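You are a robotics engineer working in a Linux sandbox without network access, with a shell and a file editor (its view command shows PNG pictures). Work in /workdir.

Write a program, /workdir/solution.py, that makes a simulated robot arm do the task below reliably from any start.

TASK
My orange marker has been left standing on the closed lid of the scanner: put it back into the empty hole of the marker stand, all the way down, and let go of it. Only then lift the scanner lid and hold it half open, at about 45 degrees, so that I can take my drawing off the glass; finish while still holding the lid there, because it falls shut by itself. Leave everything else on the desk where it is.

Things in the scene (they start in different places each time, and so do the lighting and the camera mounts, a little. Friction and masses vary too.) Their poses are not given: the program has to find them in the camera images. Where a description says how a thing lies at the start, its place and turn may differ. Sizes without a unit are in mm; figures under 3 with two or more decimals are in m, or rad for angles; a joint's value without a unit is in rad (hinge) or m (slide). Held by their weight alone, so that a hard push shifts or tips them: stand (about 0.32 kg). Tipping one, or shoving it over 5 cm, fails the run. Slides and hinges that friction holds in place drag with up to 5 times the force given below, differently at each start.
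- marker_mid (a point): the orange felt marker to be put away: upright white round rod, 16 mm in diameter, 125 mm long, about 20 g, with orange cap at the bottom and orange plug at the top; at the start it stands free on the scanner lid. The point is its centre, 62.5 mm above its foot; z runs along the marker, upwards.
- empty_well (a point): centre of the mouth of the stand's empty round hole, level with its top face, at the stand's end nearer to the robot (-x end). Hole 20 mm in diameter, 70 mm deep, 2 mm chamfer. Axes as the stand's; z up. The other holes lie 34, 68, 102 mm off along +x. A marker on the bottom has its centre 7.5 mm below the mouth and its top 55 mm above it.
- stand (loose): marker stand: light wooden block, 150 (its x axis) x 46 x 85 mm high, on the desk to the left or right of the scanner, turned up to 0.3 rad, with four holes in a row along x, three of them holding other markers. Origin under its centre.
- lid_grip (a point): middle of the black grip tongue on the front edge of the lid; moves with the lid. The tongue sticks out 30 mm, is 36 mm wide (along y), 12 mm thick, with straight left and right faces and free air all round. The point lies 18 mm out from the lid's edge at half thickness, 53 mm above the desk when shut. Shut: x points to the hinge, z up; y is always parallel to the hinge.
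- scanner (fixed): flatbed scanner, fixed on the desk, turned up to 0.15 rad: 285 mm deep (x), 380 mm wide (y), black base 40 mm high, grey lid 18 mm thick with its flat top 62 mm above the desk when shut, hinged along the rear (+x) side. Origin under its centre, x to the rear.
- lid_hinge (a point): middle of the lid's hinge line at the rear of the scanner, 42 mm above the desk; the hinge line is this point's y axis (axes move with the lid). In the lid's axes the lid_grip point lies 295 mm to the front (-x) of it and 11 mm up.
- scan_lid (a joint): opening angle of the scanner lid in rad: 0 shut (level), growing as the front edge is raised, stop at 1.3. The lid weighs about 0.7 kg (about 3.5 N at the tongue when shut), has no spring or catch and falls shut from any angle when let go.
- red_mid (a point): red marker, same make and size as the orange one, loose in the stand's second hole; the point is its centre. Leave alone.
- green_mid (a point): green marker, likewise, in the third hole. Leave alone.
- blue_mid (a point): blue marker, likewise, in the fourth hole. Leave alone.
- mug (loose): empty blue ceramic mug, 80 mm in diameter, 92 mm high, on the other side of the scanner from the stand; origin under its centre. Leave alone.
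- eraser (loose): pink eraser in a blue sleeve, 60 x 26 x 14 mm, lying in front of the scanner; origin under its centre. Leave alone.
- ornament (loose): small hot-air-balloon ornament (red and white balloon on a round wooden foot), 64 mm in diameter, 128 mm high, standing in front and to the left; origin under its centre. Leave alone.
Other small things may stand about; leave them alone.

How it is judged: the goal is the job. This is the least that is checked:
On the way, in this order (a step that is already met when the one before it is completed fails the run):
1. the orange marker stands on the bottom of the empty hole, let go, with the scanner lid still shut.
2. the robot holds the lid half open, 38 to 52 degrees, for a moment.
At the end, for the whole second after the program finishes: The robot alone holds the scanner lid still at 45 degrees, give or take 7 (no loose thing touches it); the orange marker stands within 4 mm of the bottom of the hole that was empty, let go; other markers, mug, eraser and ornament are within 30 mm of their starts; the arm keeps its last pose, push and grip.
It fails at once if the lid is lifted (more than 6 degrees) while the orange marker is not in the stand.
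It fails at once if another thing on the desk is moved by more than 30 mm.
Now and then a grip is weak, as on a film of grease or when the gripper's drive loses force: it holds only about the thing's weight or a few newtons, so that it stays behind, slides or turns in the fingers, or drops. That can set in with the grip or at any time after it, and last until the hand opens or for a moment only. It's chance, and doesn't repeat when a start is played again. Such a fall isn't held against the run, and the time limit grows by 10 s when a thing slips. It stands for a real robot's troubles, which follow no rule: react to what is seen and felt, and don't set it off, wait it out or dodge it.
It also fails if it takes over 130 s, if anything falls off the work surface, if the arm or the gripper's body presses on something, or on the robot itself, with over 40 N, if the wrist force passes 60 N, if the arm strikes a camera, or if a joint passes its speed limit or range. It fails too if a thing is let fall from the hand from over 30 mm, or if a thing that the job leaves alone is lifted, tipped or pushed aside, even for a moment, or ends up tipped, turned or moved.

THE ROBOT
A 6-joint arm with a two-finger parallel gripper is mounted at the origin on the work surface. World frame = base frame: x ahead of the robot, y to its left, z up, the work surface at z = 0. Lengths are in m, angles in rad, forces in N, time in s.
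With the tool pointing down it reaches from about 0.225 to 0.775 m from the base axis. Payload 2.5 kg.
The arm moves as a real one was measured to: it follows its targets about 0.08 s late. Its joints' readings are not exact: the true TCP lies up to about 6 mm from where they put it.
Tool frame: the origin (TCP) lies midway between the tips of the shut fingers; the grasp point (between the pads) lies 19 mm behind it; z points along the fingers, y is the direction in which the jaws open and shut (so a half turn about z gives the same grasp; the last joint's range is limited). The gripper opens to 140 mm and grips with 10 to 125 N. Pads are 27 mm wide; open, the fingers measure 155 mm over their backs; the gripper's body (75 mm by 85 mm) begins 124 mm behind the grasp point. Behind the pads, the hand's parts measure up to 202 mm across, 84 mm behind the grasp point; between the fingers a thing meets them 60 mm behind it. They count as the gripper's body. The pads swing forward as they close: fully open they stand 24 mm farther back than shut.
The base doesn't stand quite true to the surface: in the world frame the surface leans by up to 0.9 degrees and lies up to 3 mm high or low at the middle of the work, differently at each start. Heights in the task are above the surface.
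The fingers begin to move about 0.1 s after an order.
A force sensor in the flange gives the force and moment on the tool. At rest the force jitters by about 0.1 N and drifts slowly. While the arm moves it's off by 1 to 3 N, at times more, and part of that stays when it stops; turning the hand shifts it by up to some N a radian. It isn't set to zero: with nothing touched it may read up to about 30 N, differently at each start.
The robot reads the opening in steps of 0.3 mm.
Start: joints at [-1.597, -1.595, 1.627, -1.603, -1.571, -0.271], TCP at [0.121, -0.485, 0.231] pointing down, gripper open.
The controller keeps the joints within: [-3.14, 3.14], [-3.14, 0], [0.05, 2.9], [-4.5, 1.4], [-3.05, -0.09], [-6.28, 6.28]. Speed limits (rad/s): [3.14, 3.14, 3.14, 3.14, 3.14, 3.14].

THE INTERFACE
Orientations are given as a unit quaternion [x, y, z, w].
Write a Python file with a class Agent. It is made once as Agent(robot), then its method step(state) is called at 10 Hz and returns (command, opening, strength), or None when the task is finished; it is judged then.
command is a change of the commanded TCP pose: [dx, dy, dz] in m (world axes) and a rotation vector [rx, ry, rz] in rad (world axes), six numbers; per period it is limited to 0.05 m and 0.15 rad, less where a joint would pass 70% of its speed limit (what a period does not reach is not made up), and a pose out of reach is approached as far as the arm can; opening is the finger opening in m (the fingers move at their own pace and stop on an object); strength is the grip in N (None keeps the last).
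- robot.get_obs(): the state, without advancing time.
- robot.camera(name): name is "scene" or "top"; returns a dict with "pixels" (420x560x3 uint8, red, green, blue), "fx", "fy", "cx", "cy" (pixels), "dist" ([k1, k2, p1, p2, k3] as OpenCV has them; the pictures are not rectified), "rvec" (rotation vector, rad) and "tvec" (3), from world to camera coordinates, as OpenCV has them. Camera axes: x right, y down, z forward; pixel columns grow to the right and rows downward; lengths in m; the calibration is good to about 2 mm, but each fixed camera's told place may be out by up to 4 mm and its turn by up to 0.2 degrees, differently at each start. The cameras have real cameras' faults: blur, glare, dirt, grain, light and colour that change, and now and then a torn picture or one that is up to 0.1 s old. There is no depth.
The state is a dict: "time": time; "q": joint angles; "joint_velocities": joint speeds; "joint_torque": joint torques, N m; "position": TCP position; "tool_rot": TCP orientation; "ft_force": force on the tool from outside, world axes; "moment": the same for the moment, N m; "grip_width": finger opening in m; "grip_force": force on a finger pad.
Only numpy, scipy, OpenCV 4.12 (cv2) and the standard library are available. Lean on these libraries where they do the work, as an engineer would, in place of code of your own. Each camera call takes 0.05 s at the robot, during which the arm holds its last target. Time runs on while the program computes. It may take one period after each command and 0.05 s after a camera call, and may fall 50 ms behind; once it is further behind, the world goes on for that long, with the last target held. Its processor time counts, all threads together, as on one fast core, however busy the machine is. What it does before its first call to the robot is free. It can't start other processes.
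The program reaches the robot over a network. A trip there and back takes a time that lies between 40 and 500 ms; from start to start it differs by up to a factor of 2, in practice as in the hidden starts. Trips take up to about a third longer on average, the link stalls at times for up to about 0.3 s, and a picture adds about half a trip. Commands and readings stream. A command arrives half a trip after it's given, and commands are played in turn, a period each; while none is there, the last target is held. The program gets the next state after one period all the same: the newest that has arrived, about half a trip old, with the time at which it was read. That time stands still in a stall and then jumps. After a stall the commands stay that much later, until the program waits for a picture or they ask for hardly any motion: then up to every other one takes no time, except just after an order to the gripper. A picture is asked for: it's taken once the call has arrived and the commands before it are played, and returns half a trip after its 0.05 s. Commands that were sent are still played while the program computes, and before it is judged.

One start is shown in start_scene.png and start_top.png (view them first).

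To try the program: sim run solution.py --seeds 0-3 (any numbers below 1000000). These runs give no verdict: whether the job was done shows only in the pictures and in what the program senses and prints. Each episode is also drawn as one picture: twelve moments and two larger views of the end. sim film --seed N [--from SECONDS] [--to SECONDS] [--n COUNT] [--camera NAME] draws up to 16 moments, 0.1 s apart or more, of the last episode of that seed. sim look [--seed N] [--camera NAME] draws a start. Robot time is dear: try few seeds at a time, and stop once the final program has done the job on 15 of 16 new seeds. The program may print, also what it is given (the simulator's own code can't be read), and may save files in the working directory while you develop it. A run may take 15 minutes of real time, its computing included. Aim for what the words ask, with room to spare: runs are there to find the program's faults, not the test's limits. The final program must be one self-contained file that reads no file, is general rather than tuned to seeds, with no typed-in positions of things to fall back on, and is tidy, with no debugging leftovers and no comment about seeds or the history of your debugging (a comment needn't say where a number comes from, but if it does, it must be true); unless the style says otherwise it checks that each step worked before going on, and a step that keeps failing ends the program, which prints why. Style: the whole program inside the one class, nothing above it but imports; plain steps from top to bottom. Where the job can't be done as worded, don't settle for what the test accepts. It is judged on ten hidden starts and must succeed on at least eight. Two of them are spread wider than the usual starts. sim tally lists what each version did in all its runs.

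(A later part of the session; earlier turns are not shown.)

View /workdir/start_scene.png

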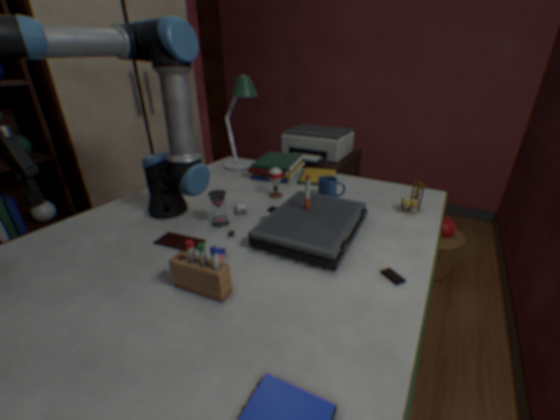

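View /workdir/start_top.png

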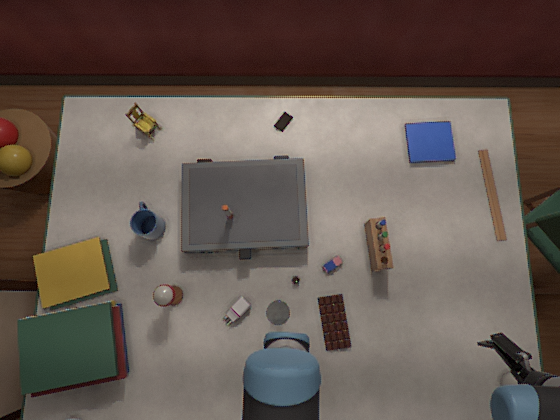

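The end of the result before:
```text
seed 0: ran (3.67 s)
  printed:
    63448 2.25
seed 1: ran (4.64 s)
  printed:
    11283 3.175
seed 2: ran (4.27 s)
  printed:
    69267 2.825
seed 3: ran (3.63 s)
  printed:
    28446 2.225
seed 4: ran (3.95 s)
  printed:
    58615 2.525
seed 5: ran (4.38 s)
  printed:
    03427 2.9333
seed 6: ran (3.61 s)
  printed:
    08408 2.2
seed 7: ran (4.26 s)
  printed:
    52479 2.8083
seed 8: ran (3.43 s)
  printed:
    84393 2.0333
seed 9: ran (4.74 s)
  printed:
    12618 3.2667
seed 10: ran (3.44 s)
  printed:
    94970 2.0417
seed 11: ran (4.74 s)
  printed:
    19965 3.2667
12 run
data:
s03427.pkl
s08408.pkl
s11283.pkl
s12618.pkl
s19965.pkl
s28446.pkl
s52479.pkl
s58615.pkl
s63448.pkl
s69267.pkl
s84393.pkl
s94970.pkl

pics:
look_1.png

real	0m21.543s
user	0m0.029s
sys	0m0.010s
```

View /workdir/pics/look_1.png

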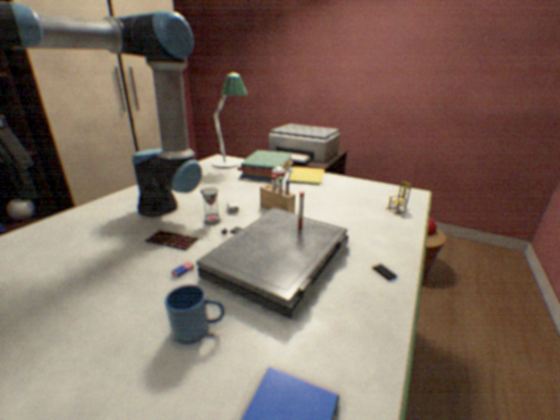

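```bash
cd /workdir; i=0; for n in $(grep -oE '^    [0-9]{5}' grab.log); do mv data/s$n.pkl data/seed$i.pkl; i=$((i+1)); done
cat > tile.py <<'E'
import pickle,cv2,numpy as np
D=[pickle.load(open(f'data/seed{i}.pkl','rb')) for i in range(12)]
for c,box in (('top',(100,110,460,360)),('scene',(130,130,490,380))):
  for h in range(2):
    T=[cv2.resize(d[c][0]['pixels'][box[1]:box[3],box[0]:box[2],::-1],None,fx=2,fy=2,interpolation=cv2.INTER_CUBIC) for d in D[h*6:h*6+6]]
    cv2.imwrite(f'pics/t_{c}{h}.png',np.vstack([np.hstack(T[i:i+2]) for i in range(0,6,2)]))
E
python3 tile.py
```

View /workdir/pics/t_top0.png

View /workdir/pics/t_top1.png

View /workdir/pics/t_scene0.png

View /workdir/pics/t_scene1.png

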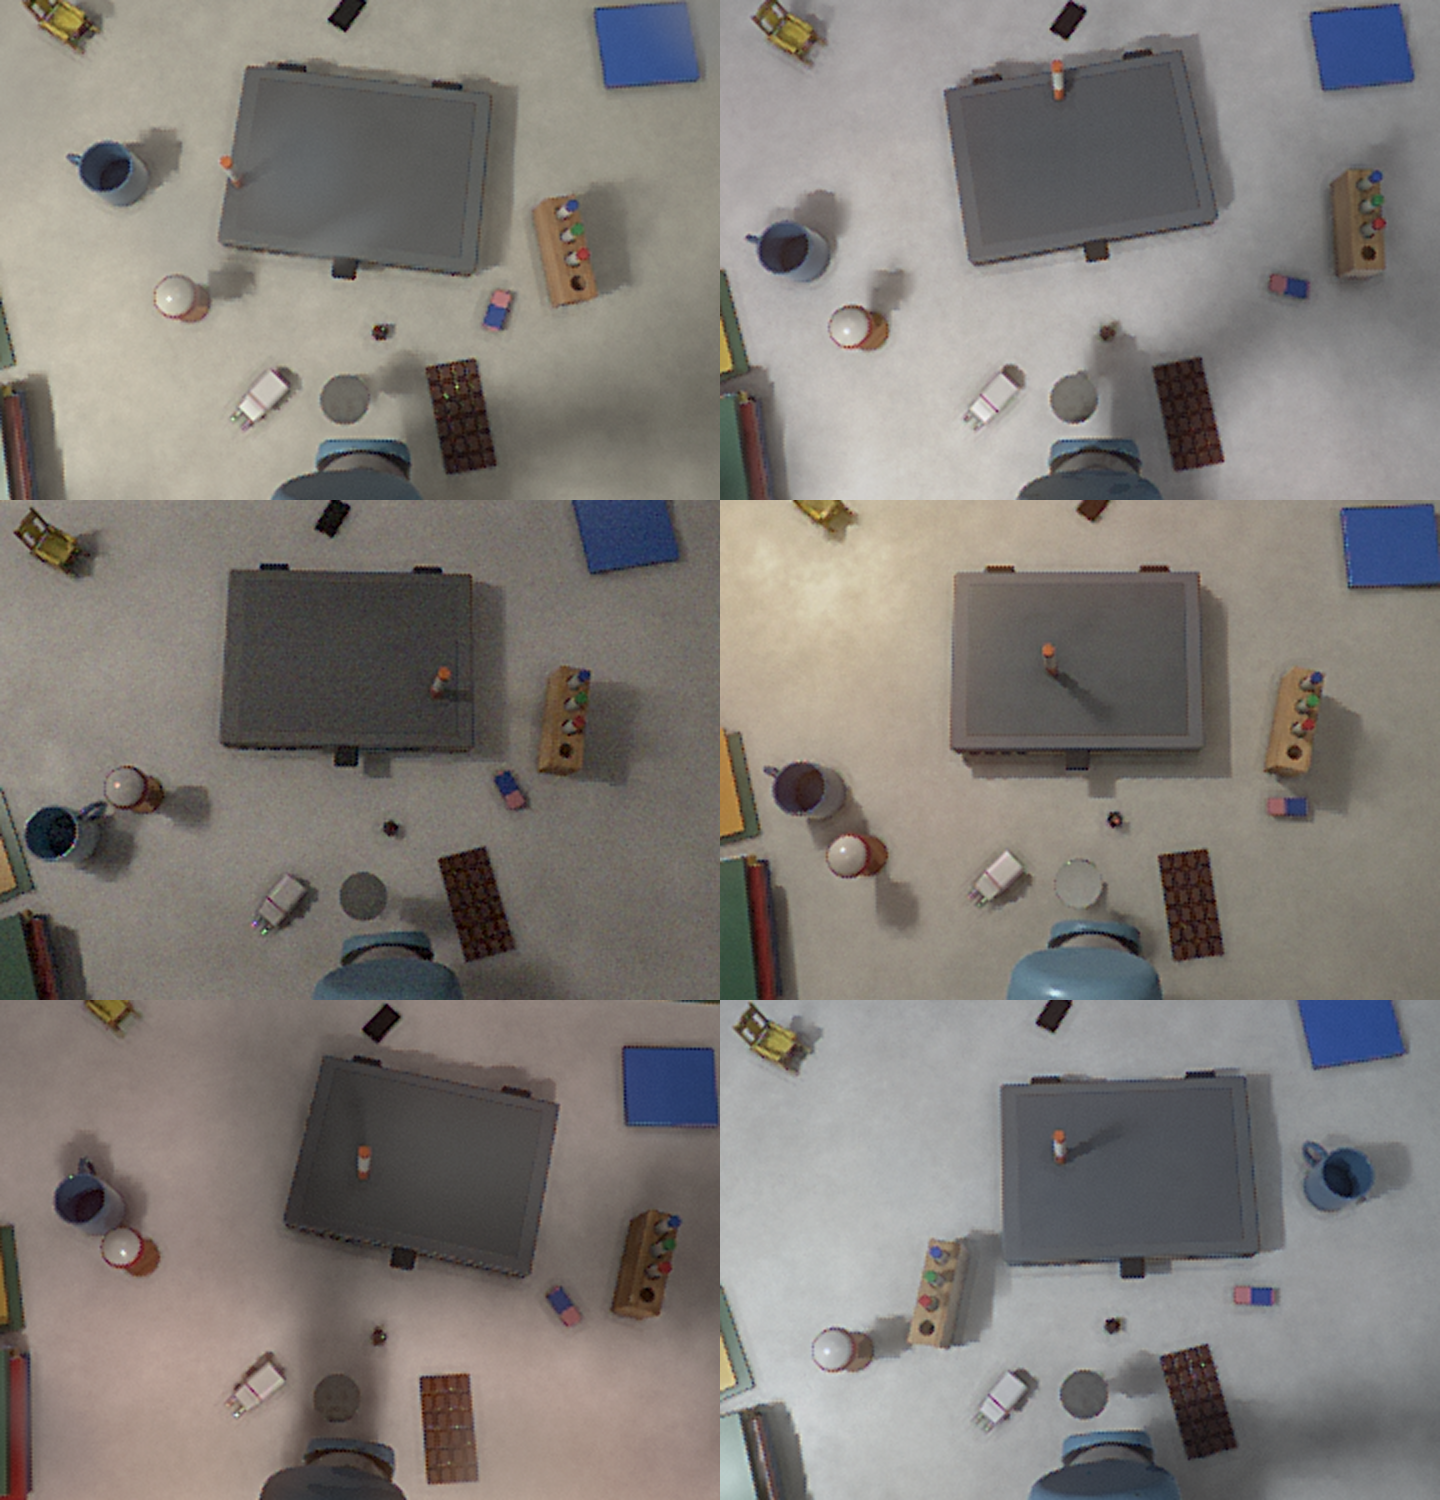

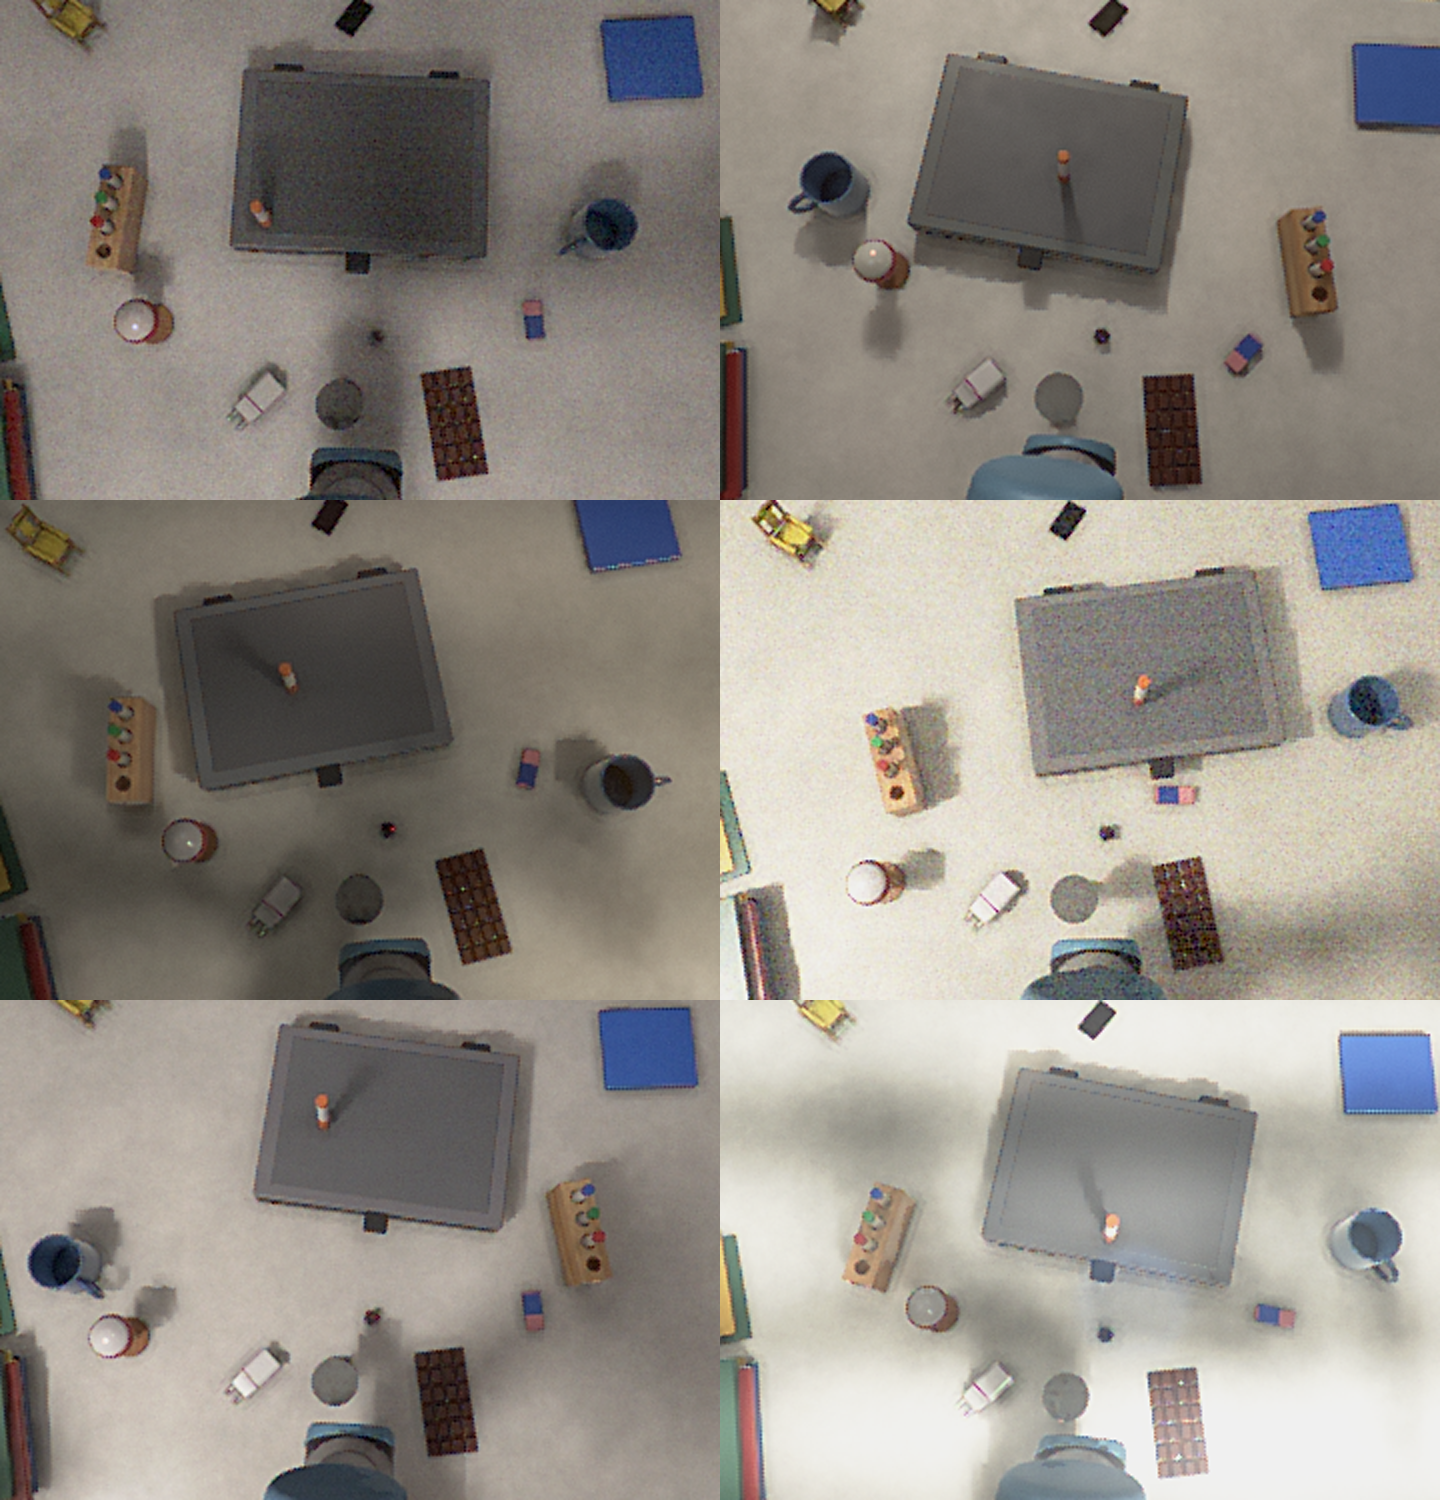

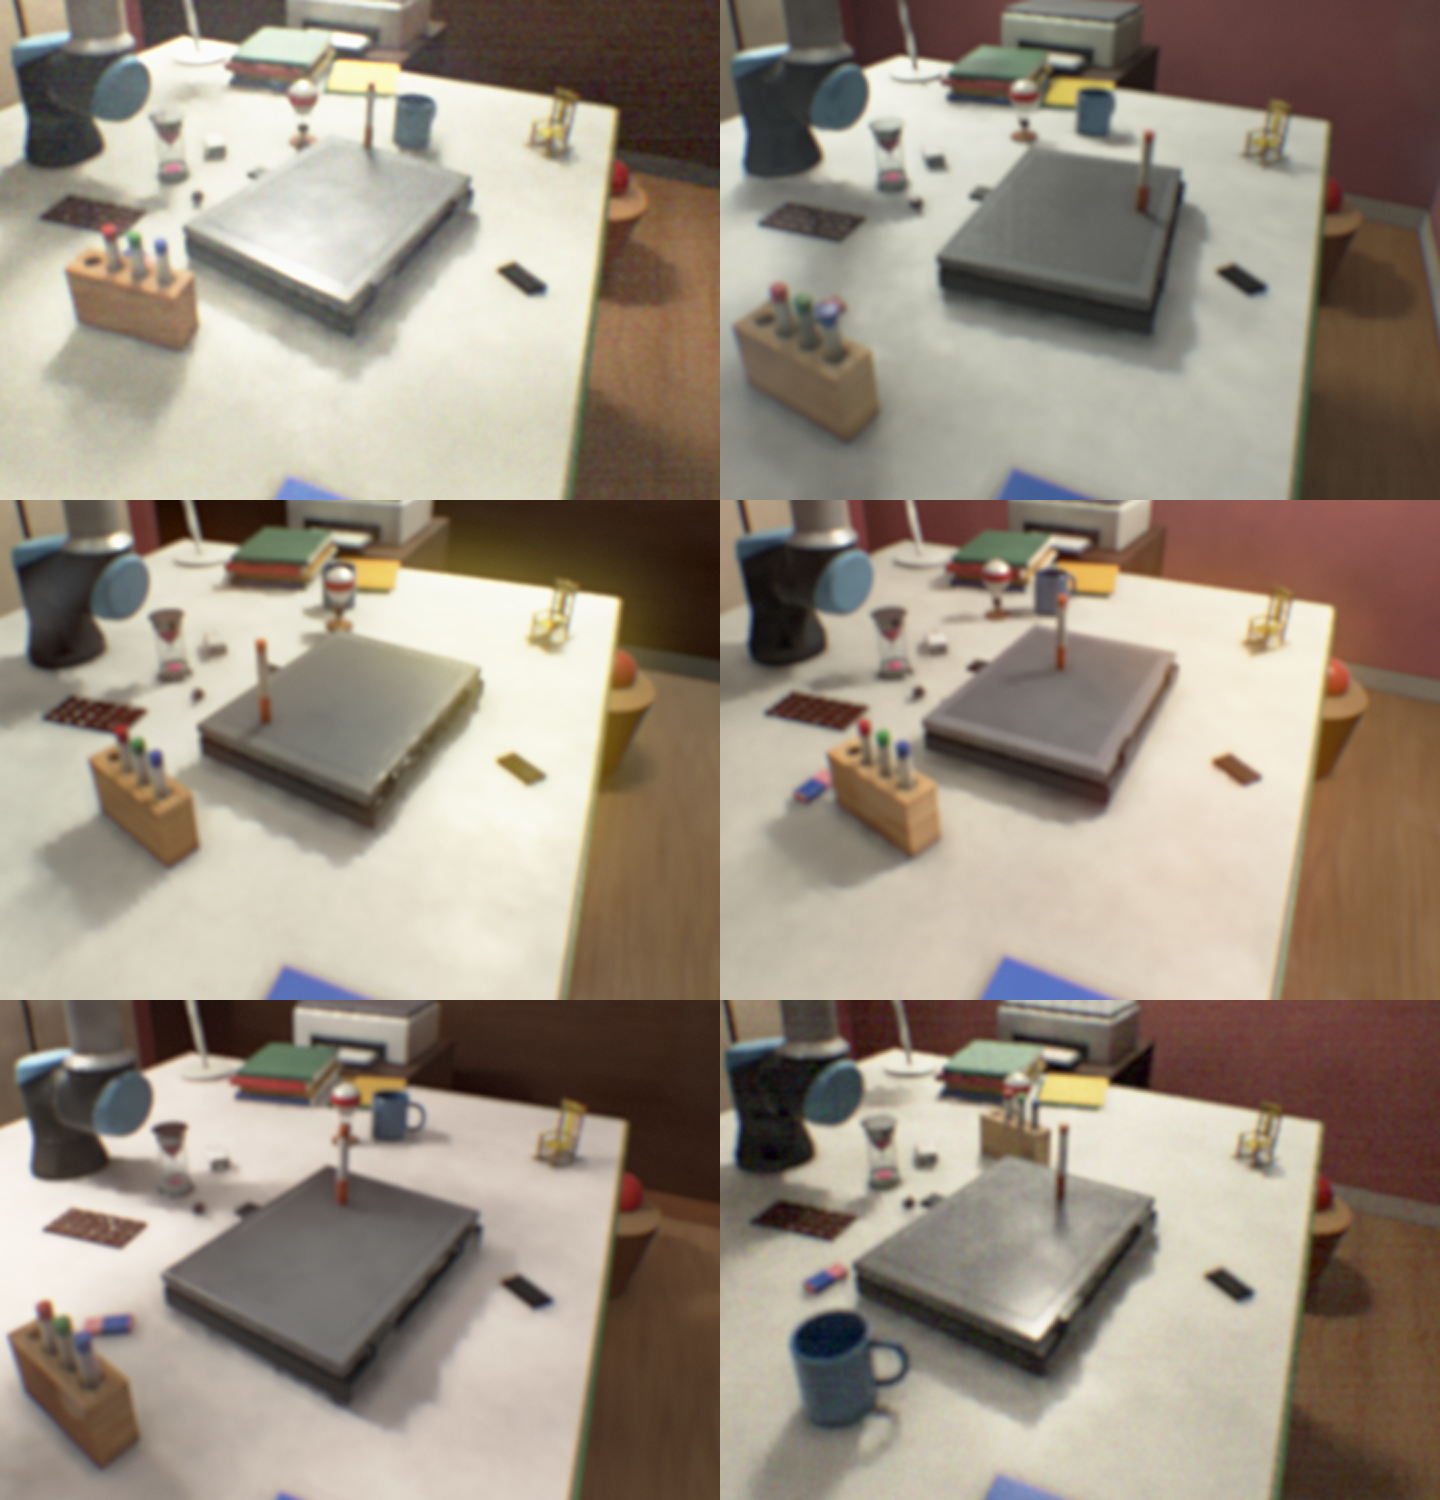

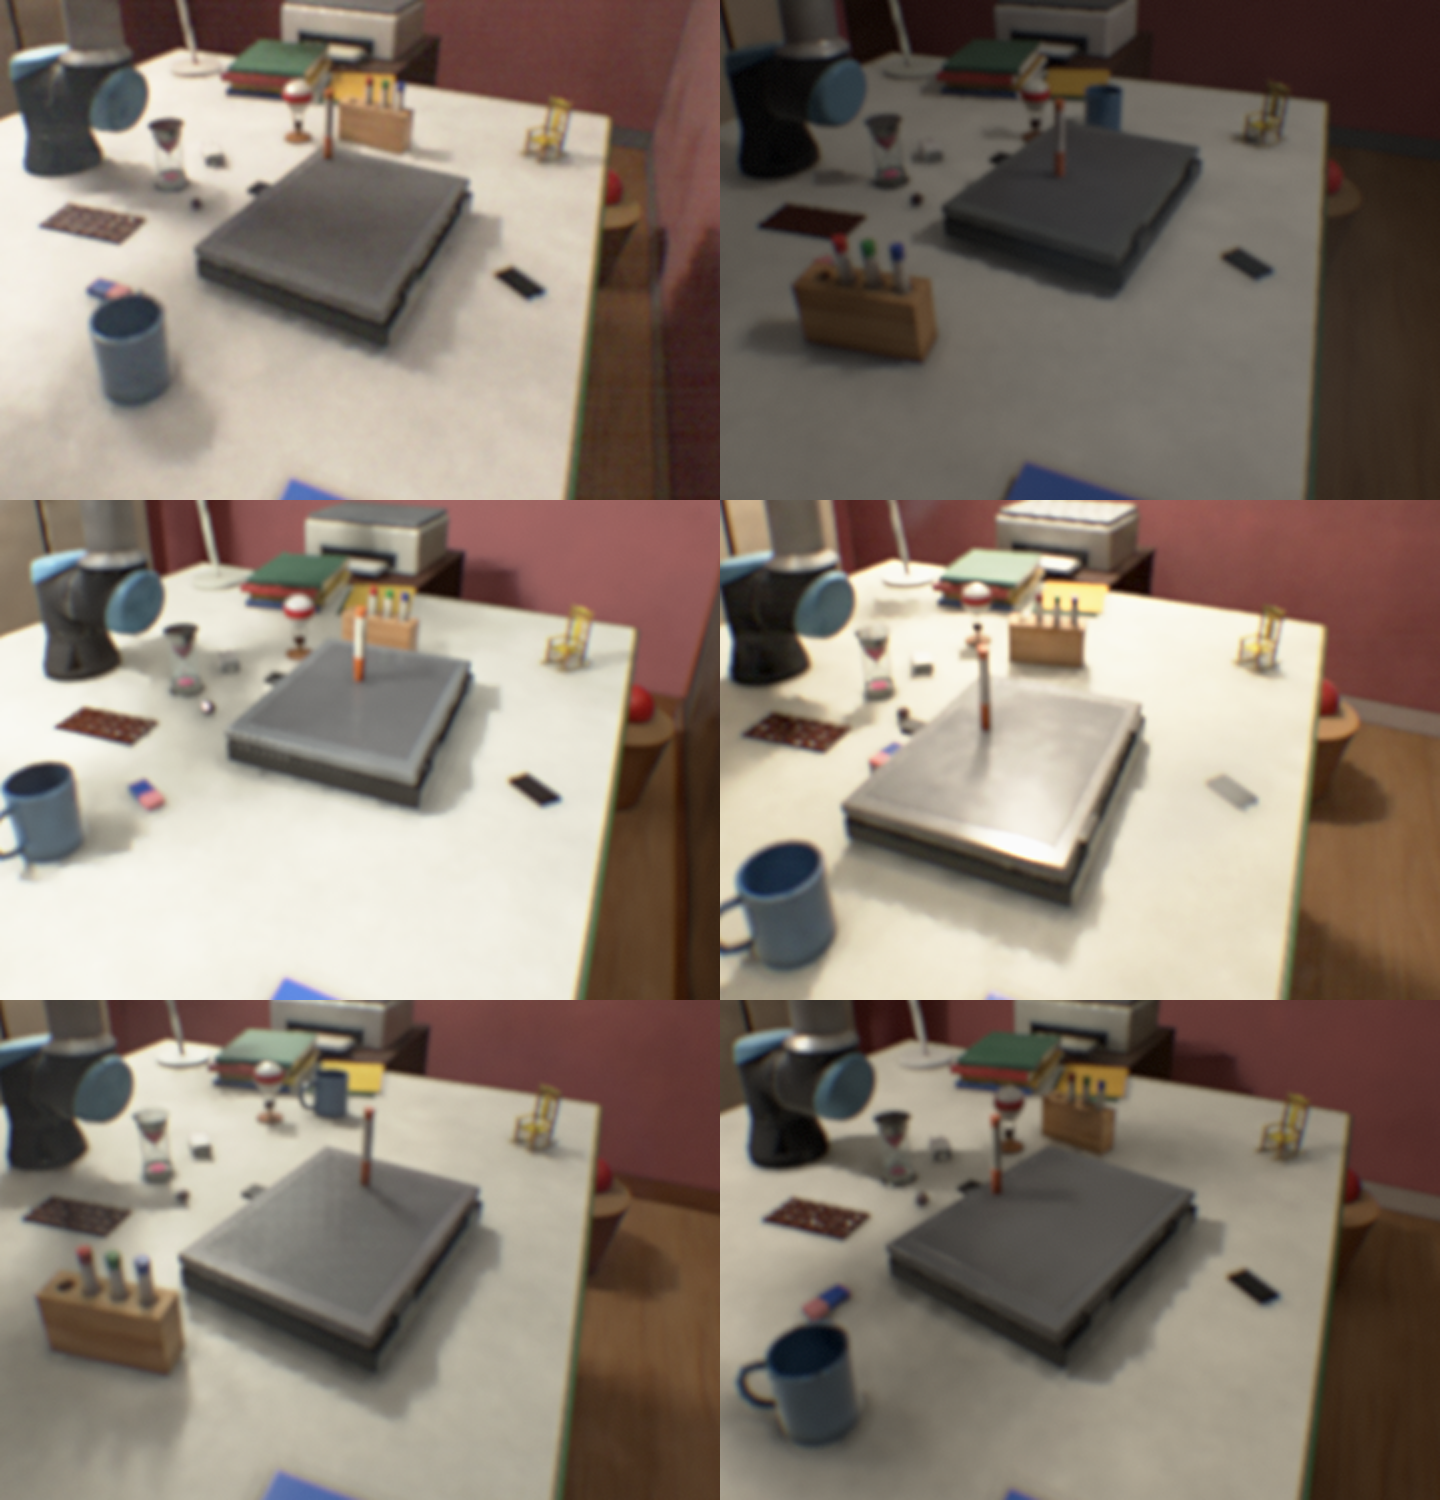

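```bash
cd /workdir; cat > zoom.py <<'E'
import pickle,cv2,numpy as np
D=[pickle.load(open(f'data/seed{i}.pkl','rb')) for i in range(12)]
st=[(565,250),(1360,225),(565,720),(1295,720),(645,1265),(940,1295),(115,220),(1308,262),(130,750),(893,760),(580,1232),(878,1237)]
mk=[(232,172),(1058,80),(441,683),(1049,660),(364,1163),(1060,1147),(260,214),(1064,165),(288,678),(1143,690),(323,1112),(1112,1228)]
T=[];M=[]
for d,s,m in zip(D,st,mk):
    im=np.mean([k['pixels'] for k in d['top']],0)[...,::-1]
    im=np.clip(im*170/np.median(im[130:330,130:430]),0,255).astype(np.uint8)
    u,v=100+s[0]%720//2,110+s[1]%500//2
    T.append(cv2.resize(im[v-35:v+35,u-20:u+20],None,fx=7,fy=7,interpolation=cv2.INTER_CUBIC))
    u,v=100+m[0]%720//2,110+m[1]%500//2
    M.append(cv2.resize(im[v-15:v+15,u-14:u+14],None,fx=10,fy=10,interpolation=cv2.INTER_CUBIC))
cv2.imwrite('pics/z.png',np.vstack([np.hstack(T[:6]),np.hstack(T[6:]),np.hstack(M[:6]),np.hstack(M[6:])]))
for d in D: print([np.round(k['pixels'].mean((0,1)),1) for k in d['top']], np.std(d['top'][0]['pixels'].astype(float)-d['top'][1]['pixels']))
E
python3 zoom.py
```

View /workdir/pics/z.png

```text
[array([121.1, 113.7, 100.9]), array([121.8, 114.3, 101.5]), array([119.5, 112.1,  99.5])] 1.9117109438134028
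[array([117.1, 109.6, 107.2]), array([113.9, 106.6, 104.2]), array([117.1, 109.7, 107.3])] 2.376675042200831
[array([87.3, 79.8, 71.2]), array([88.7, 81.1, 72.3]), array([85.4, 78.1, 69.6])] 6.084597276357452
[array([111.9, 100.9,  88.4]), array([111.3, 100.3,  87.9]), array([110.5,  99.6,  87.3])] 2.781168069015084
[array([104.3,  90.5,  80.9]), array([104.1,  90.4,  80.7]), array([104.3,  90.6,  80.9])] 6.937682178768745
[array([114.1, 112.4, 110.5]), array([116.8, 115. , 113.2]), array([114.1, 112.4, 110.5])] 2.164492863276105
[array([100.9,  89.4,  83.8]), array([101. ,  89.5,  84. ]), array([100.8,  89.3,  83.8])] 7.411046381818421
[array([106.3,  96.8,  85.3]), array([106.3,  96.8,  85.3]), array([106.7,  97.2,  85.7])] 2.078769907552597
[array([81.7, 74.1, 64. ]), array([81.8, 74.1, 64.1]), array([82.2, 74.6, 64.5])] 2.9762874347180155
[array([160.1, 148.5, 132.1]), array([161.4, 149.8, 133.4]), array([160. , 148.4, 132. ])] 12.623194481910113
[array([125.9, 115. , 104. ]), array([125.9, 115. , 104. ]), array([133. , 121.7, 110.3])] 2.8185441312238066
[array([168.1, 163.4, 154.5]), array([169.1, 164.2, 154.8]), array([171.5, 166.6, 157.9])] 26.532937413311952
```

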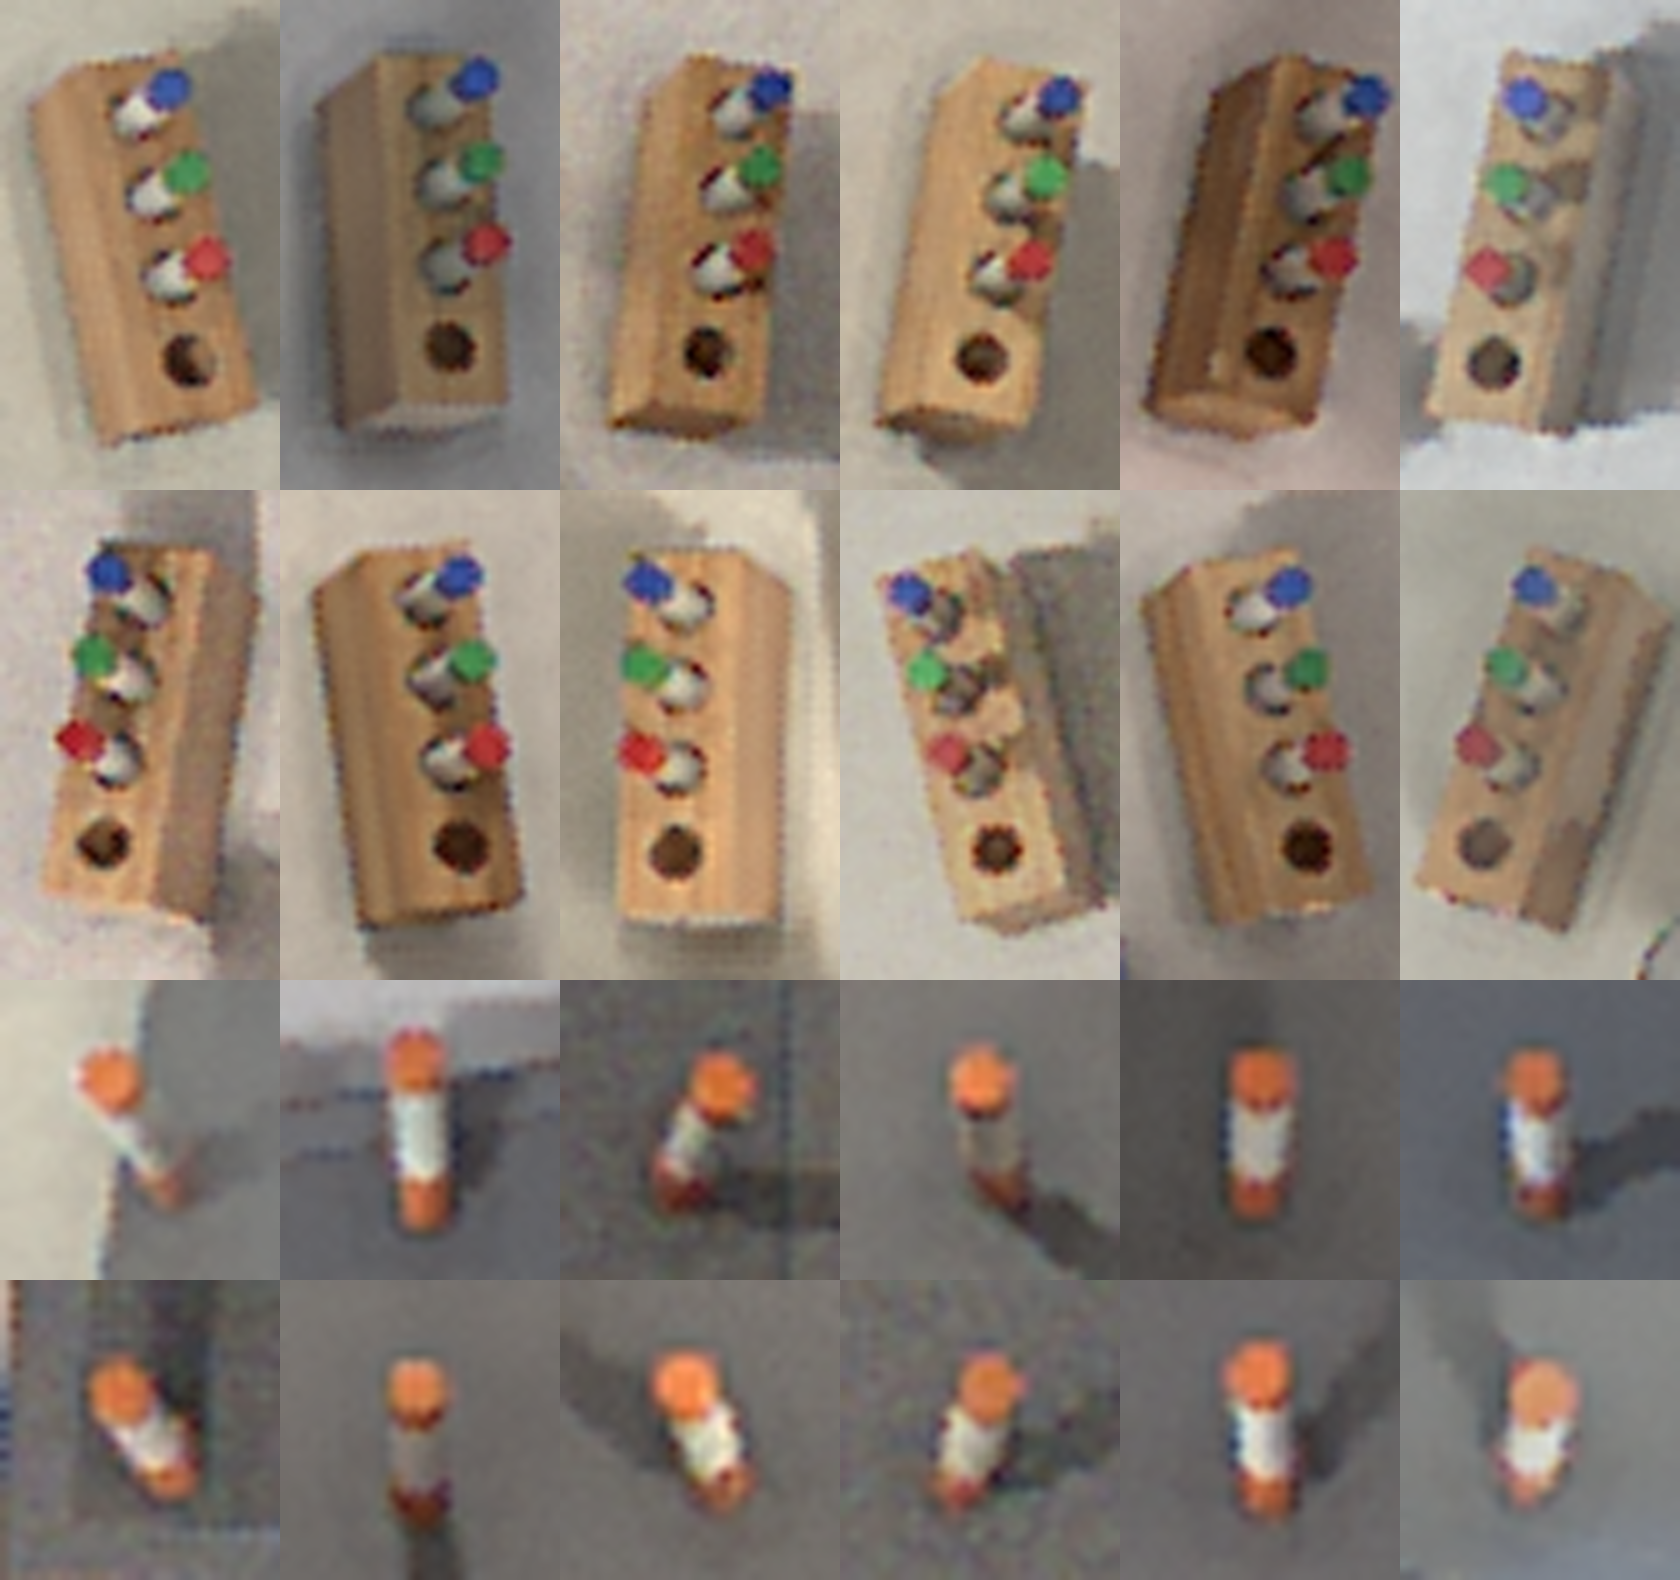

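```bash
cd /workdir; cat > per.py <<'E'
import cv2, numpy as np
from scipy import ndimage, optimize
from scipy.spatial.transform import Rotation
class P:
    LID_TOP=.062; STAND_TOP=.085; LENGTH=.125; 
    def look(self,name,count=3):
        shots=[self.robot.camera(name) for _ in range(count)]
        view=dict(shots[0])
        view["K"]=np.array([[view["fx"],0,view["cx"]],[0,view["fy"],view["cy"]],[0,0,1]])
        view["R"]=cv2.Rodrigues(np.array(view["rvec"],float))[0]
        view["eye"]=-view["R"].T@view["tvec"]
        desk=np.mgrid[.25:.85:30j,-.5:.5:30j,0:0:1j].reshape(3,-1).T
        frames=[]
        for s in shots:
            p=s["pixels"].astype(np.float32)
            c=self.sample(view,p,desk)
            light=c[c.sum(1)>=np.median(c.sum(1))]
            frames.append(p/np.median(light,axis=0))
        view["rgb"]=np.median(frames,axis=0)
        return view
    @staticmethod
    def project(view,points):
        p=np.asarray(points)@view["R"].T+view["tvec"]
        p=p[...,:2]/p[...,2:]
        r2=(p*p).sum(-1,keepdims=True)
        k1,k2,_,_,k3=view["dist"]
        return p*(1+r2*(k1+r2*(k2+r2*k3)))*[view["fx"],view["fy"]]+[view["cx"],view["cy"]]
    def sample(self,view,image,points):
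        uv=self.project(view,points)
        if uv.ndim==3: return cv2.remap(image,uv.astype(np.float32),None,cv2.INTER_LINEAR,borderMode=cv2.BORDER_REPLICATE)
        if image.ndim==3: return np.stack([self.sample(view,image[...,i],points) for i in range(3)],-1)
        return ndimage.map_coordinates(image,uv.T[::-1],order=1,mode="nearest")
    @staticmethod
    def turn(yaw): return Rotation.from_rotvec([0,0,yaw])
    @staticmethod
    def plane(xs,ys,z):
        return np.stack(np.broadcast_arrays(xs[:,None],ys[None,:],z),-1)
    @staticmethod
    def maximise(score,start,steps):
        start=np.asarray(start,float)
        r=optimize.minimize(lambda v:-score(start+v*steps),np.zeros(len(start)),method="Nelder-Mead",options=dict(initial_simplex=np.vstack([np.zeros(len(start)),np.eye(len(start))]),xatol=.03,fatol=1e-3,maxfev=400))
        return start+r.x*steps,-r.fun
    def find_scanner(self,view):
        shade=np.log(cv2.GaussianBlur(view["rgb"].mean(2),(0,0),.7)+.05)
        # outline relative to lid_grip
        def edge(a,b,n,normal): return np.linspace(a,b,n),np.tile(normal,(n,1))
        z=self.LID_TOP
        E=[edge([.03,.19,z],[.29,.19,z],30,[0,1,0]),edge([.03,-.19,z],[.29,-.19,z],30,[0,-1,0]),
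           edge([self.REAR,-.09,z],[self.REAR,.09,z],20,[1,0,0]),
           edge([-.008,.018,.055],[.004,.018,.055],8,[0,1,0]),edge([-.008,-.018,.055],[.004,-.018,.055],8,[0,-1,0]),
           edge([-.012,-.013,.047],[-.012,.013,.047],16,[-1,0,0])]
        pts=np.vstack([e[0] for e in E]);nor=np.vstack([e[1] for e in E])
        best=(-9,)
        res=.004
        xs,ys=np.arange(.2,1.05,res),np.arange(-.55,.55,res)
        flat=self.sample(view,shade,self.plane(xs,ys,z))
        step=[np.tanh(2*cv2.Sobel(flat,-1,d,1-d)/4) for d in (0,1)]
        for yaw in np.arange(-.36,.37,.02):
            p,n=self.turn(yaw).apply(pts),self.turn(yaw).apply(nor)
            cells=np.round(p[:,:2]/res).astype(int); low=cells.min(0); cells-=low
            size=np.array(flat.shape)-cells.max(0)
            total=sum(w*s[i:i+size[0],j:j+size[1]] for (i,j),m in zip(cells,n) for s,w in zip(step,m.astype(np.float32)) if abs(w)>.6)
            i,j=np.unravel_index(total.argmax(),total.shape)
            best=max(best,(total[i,j]/len(pts),xs[0]+(i-low[0])*res,ys[0]+(j-low[1])*res,yaw))
        grey=view["rgb"].mean(2)
        def contrast(v):
            t=self.turn(v[2]); o=[v[0],v[1],0]
            a,b=(self.sample(view,grey,t.apply(pts+s*nor)+o) for s in (.003,-.003))
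            return np.mean(a-b)
        v,s=self.maximise(contrast,best[1:],[.002,.002,.01])
        return v,s,best[0],pts
    REAR=.298
    def colours(self,view):
        r,g,b=cv2.split(cv2.GaussianBlur(view["rgb"],(0,0),.8))
        t=r+g+b+.15
        return (r-g)/t-.5*abs(g-b)/t,(g-np.maximum(r,b))/t,(b-np.maximum(r,g))/t
    def find_stand(self,view):
        res=.002
        xs,ys=np.arange(.2,.9,res),np.arange(-.65,.65,res)
        grid=self.plane(xs,ys,.14)
        maps=[]
        for c in self.colours(view):
            m=self.sample(view,c,grid)
            maps.append(cv2.GaussianBlur(m,(0,0),1.5)-cv2.GaussianBlur(m,(0,0),7))
        best=(-9,)
        for yaw in np.arange(-.7,.71,.04):
            d=.034/res*np.array([np.sin(yaw),np.cos(yaw)])
            sh=[cv2.warpAffine(m,np.c_[np.eye(2),-k*d],m.shape[::-1]) for k,m in enumerate(maps)]
            sc=np.prod(np.maximum(sh,0),axis=0)
            i,j=np.unravel_index(sc.argmax(),sc.shape)
            best=max(best,(np.cbrt(sc[i,j]),xs[i],ys[j],yaw))
        s,x,y,yaw=best
        guess=np.array([x,y])-.034*np.array([np.cos(yaw),np.sin(yaw)])
        grey=view["rgb"][...,:2].mean(2)
        a=np.linspace(0,2*np.pi,32,endpoint=False); ring=np.c_[np.cos(a),np.sin(a),0*a]
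        def contrast(v):
            c=np.array([*v,self.STAND_TOP])
            out,inn=(self.sample(view,grey,c+r*ring) for r in (.0135,.008))
            return np.mean(np.sqrt(np.maximum((out-inn)/out.mean(),0)))**2
        st=max((guess+d for d in np.mgrid[-.006:.0061:.003,-.006:.0061:.003].reshape(2,-1).T),key=contrast)
        v,c=self.maximise(contrast,st,[.001,.001])
        return v,yaw,s,c,guess
    def orange(self,view):
        r,g,b=cv2.split(cv2.GaussianBlur(view["rgb"],(0,0),.6))
        return (r-.5*g-.5*b)/(r+g+b+.15)
    def find_marker(self,view,sc):
        t=self.turn(sc[2])
        grid=self.plane(np.arange(.01,.31,.002),np.arange(-.2,.2,.002),0.)@t.as_matrix().T+[sc[0],sc[1],self.LID_TOP]
        o=cv2.GaussianBlur(self.orange(view),(0,0),1)
        top,foot=(self.sample(view,o,grid+[0,0,h]) for h in (.122,.01))
        score=top+np.minimum(top,foot)
        p=grid.reshape(-1,3)[score.argmax()]
        r,g,b=cv2.split(view["rgb"]); o=r-.5*(g+b)
        a=np.linspace(0,2*np.pi,32,endpoint=False); ring=np.c_[np.cos(a),np.sin(a),0*a]
        def contrast(v):
            c=np.array([*v,self.LID_TOP+.123])
            out,inn=(self.sample(view,o,c+r*ring) for r in (.011,.0055))
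            return np.mean(inn-out)
        v,c=self.maximise(contrast,p[:2],[.001,.001])
        return v,c,score.max(),p
if __name__=="__main__":
    import pickle,time
    class R:
        def __init__(s,d): s.d=d;s.i=0
        def camera(s,n): s.i+=1; return s.d[n][s.i%3]
    T=[]
    np.set_printoptions(precision=4,suppress=True)
    for i in range(12):
        p=P();p.robot=R(pickle.load(open(f'data/seed{i}.pkl','rb')))
        t=time.time();v=p.look('top'); sc,s,s0,pts=p.find_scanner(v); t1=time.time();h,yaw,a,b,g=p.find_stand(v); m,c,c0,m0=p.find_marker(v,sc)
        print(i,sc,'%.2f %.2f'%(s,s0),'|',h,'%.2f %.3f %.2f'%(yaw,a,b),(h-g)*1e3,'|',m,'%.2f %.2f'%(c,c0),(m-m0[:2])*1e3,'%.2f %.2f'%(t1-t,time.time()-t1))
        def crop(c,yaw,z,hx,hy,res):
            g=p.plane(np.arange(hx,-hx,-res),np.arange(hy,-hy,-res),0.)@p.turn(yaw).as_matrix().T+[c[0],c[1],z]
            return np.ascontiguousarray(np.clip(p.sample(v,v['rgb'],g)*200,0,255).astype(np.uint8)[:280,:280,::-1])
        A=crop(sc,sc[2],.059,.035,.035,.00025); cv2.rectangle(A,(140-72,140-72),(140+72,140+48),(0,255,0))
        B=crop(h,yaw,.085,.035,.035,.00025); cv2.circle(B,(140,140),44,(0,255,0));cv2.rectangle(B,(140-92,-1),(140+92,140+96),(0,255,0))
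        C=crop(m,0,.187,.035,.035,.00025); cv2.circle(C,(140,140),32,(0,255,0))
        D=crop(p.turn(sc[2]).apply([.298,.19,0])[:2]+sc[:2],sc[2],.062,.035,.035,.00025); cv2.rectangle(D,(140,140),(400,400),(0,255,0))
        T.append(np.vstack([A,B,C,D]))
    cv2.imwrite('pics/z.png',cv2.resize(np.vstack([np.hstack(T[:6]),np.hstack(T[6:])]),None,fx=.8,fy=.8,interpolation=cv2.INTER_AREA))
E
python3 per.py
```

View /workdir/pics/z.png

```text
0 [ 0.4382  0.0185 -0.1484] 0.30 0.48 | [ 0.4077 -0.3106] 0.14 0.172 0.47 [-0.6745  0.1055] | [0.5698 0.1698] 0.41 0.27 [-0.3078 -0.8787] 0.12 0.17
1 [ 0.4612 -0.0148  0.1319] 0.31 0.53 | [ 0.4392 -0.4073] -0.06 0.171 0.55 [ 1.1069 -1.3114] | [0.7057 0.0318] 0.37 0.44 [0.5128 0.1029] 0.09 0.13
2 [ 0.4582  0.023  -0.1189] 0.33 0.61 | [ 0.4324 -0.2949] -0.26 0.199 0.60 [3.3042 0.3767] | [ 0.5408 -0.1214] 0.40 0.40 [ 2.9932 -1.9715] 0.09 0.15
3 [0.4248 0.0238 0.0217] 0.19 0.41 | [ 0.444  -0.2893] -0.22 0.178 0.59 [ 1.1533 -0.7114] | [0.5615 0.0643] 0.39 0.31 [ 1.5404 -0.4996] 0.09 0.14
4 [ 0.4584 -0.0585 -0.1276] 0.28 0.61 | [ 0.4353 -0.4134] -0.18 0.182 0.64 [ 0.7054 -1.4749] | [0.5842 0.0117] 0.37 0.35 [ 3.7581 -0.8015] 0.09 0.15
5 [ 0.4203 -0.0692 -0.0702] 0.26 0.52 | [0.3657 0.2316] -0.30 0.141 0.53 [0.222  1.5658] | [0.5959 0.0167] 0.38 0.35 [ 1.1277 -0.0949] 0.09 0.15
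6 [ 0.4482 -0.0039 -0.0369] 0.32 0.65 | [0.4618 0.3614] -0.10 0.201 0.56 [-0.3796  2.0042] | [0.5118 0.1303] 0.40 0.34 [2.6055 0.3846] 0.10 0.14
7 [ 0.4373  0.0818 -0.0791] 0.26 0.53 | [ 0.4311 -0.3337] 0.18 0.200 0.60 [ 2.5527 -1.6059] | [0.5647 0.0435] 0.35 0.36 [ 2.0781 -0.3203] 0.09 0.13
8 [0.4298 0.0439 0.0877] 0.26 0.50 | [0.448  0.3369] -0.10 0.203 0.56 [-0.1679 -0.4764] | [0.5674 0.0872] 0.37 0.32 [2.738  1.3203] 0.08 0.13
9 [ 0.438  -0.1165  0.0755] 0.24 0.47 | [0.419  0.2709] 0.26 0.154 0.54 [-0.1454  3.6143] | [ 0.5435 -0.0853] 0.37 0.33 [ 1.5295 -0.7659] 0.09 0.15
10 [ 0.4844 -0.0345 -0.1124] 0.28 0.47 | [ 0.4299 -0.3526] 0.18 0.166 0.60 [ 1.3381 -2.5529] | [0.6355 0.0459] 0.42 0.38 [3.1882 0.5024] 0.09 0.13
11 [ 0.4282 -0.0223 -0.1358] 0.21 0.43 | [0.4123 0.3266] -0.26 0.114 0.40 [-0.7947 -2.1785] | [ 0.483  -0.0287] 0.29 0.19 [3.2904 0.6957] 0.08 0.13
```

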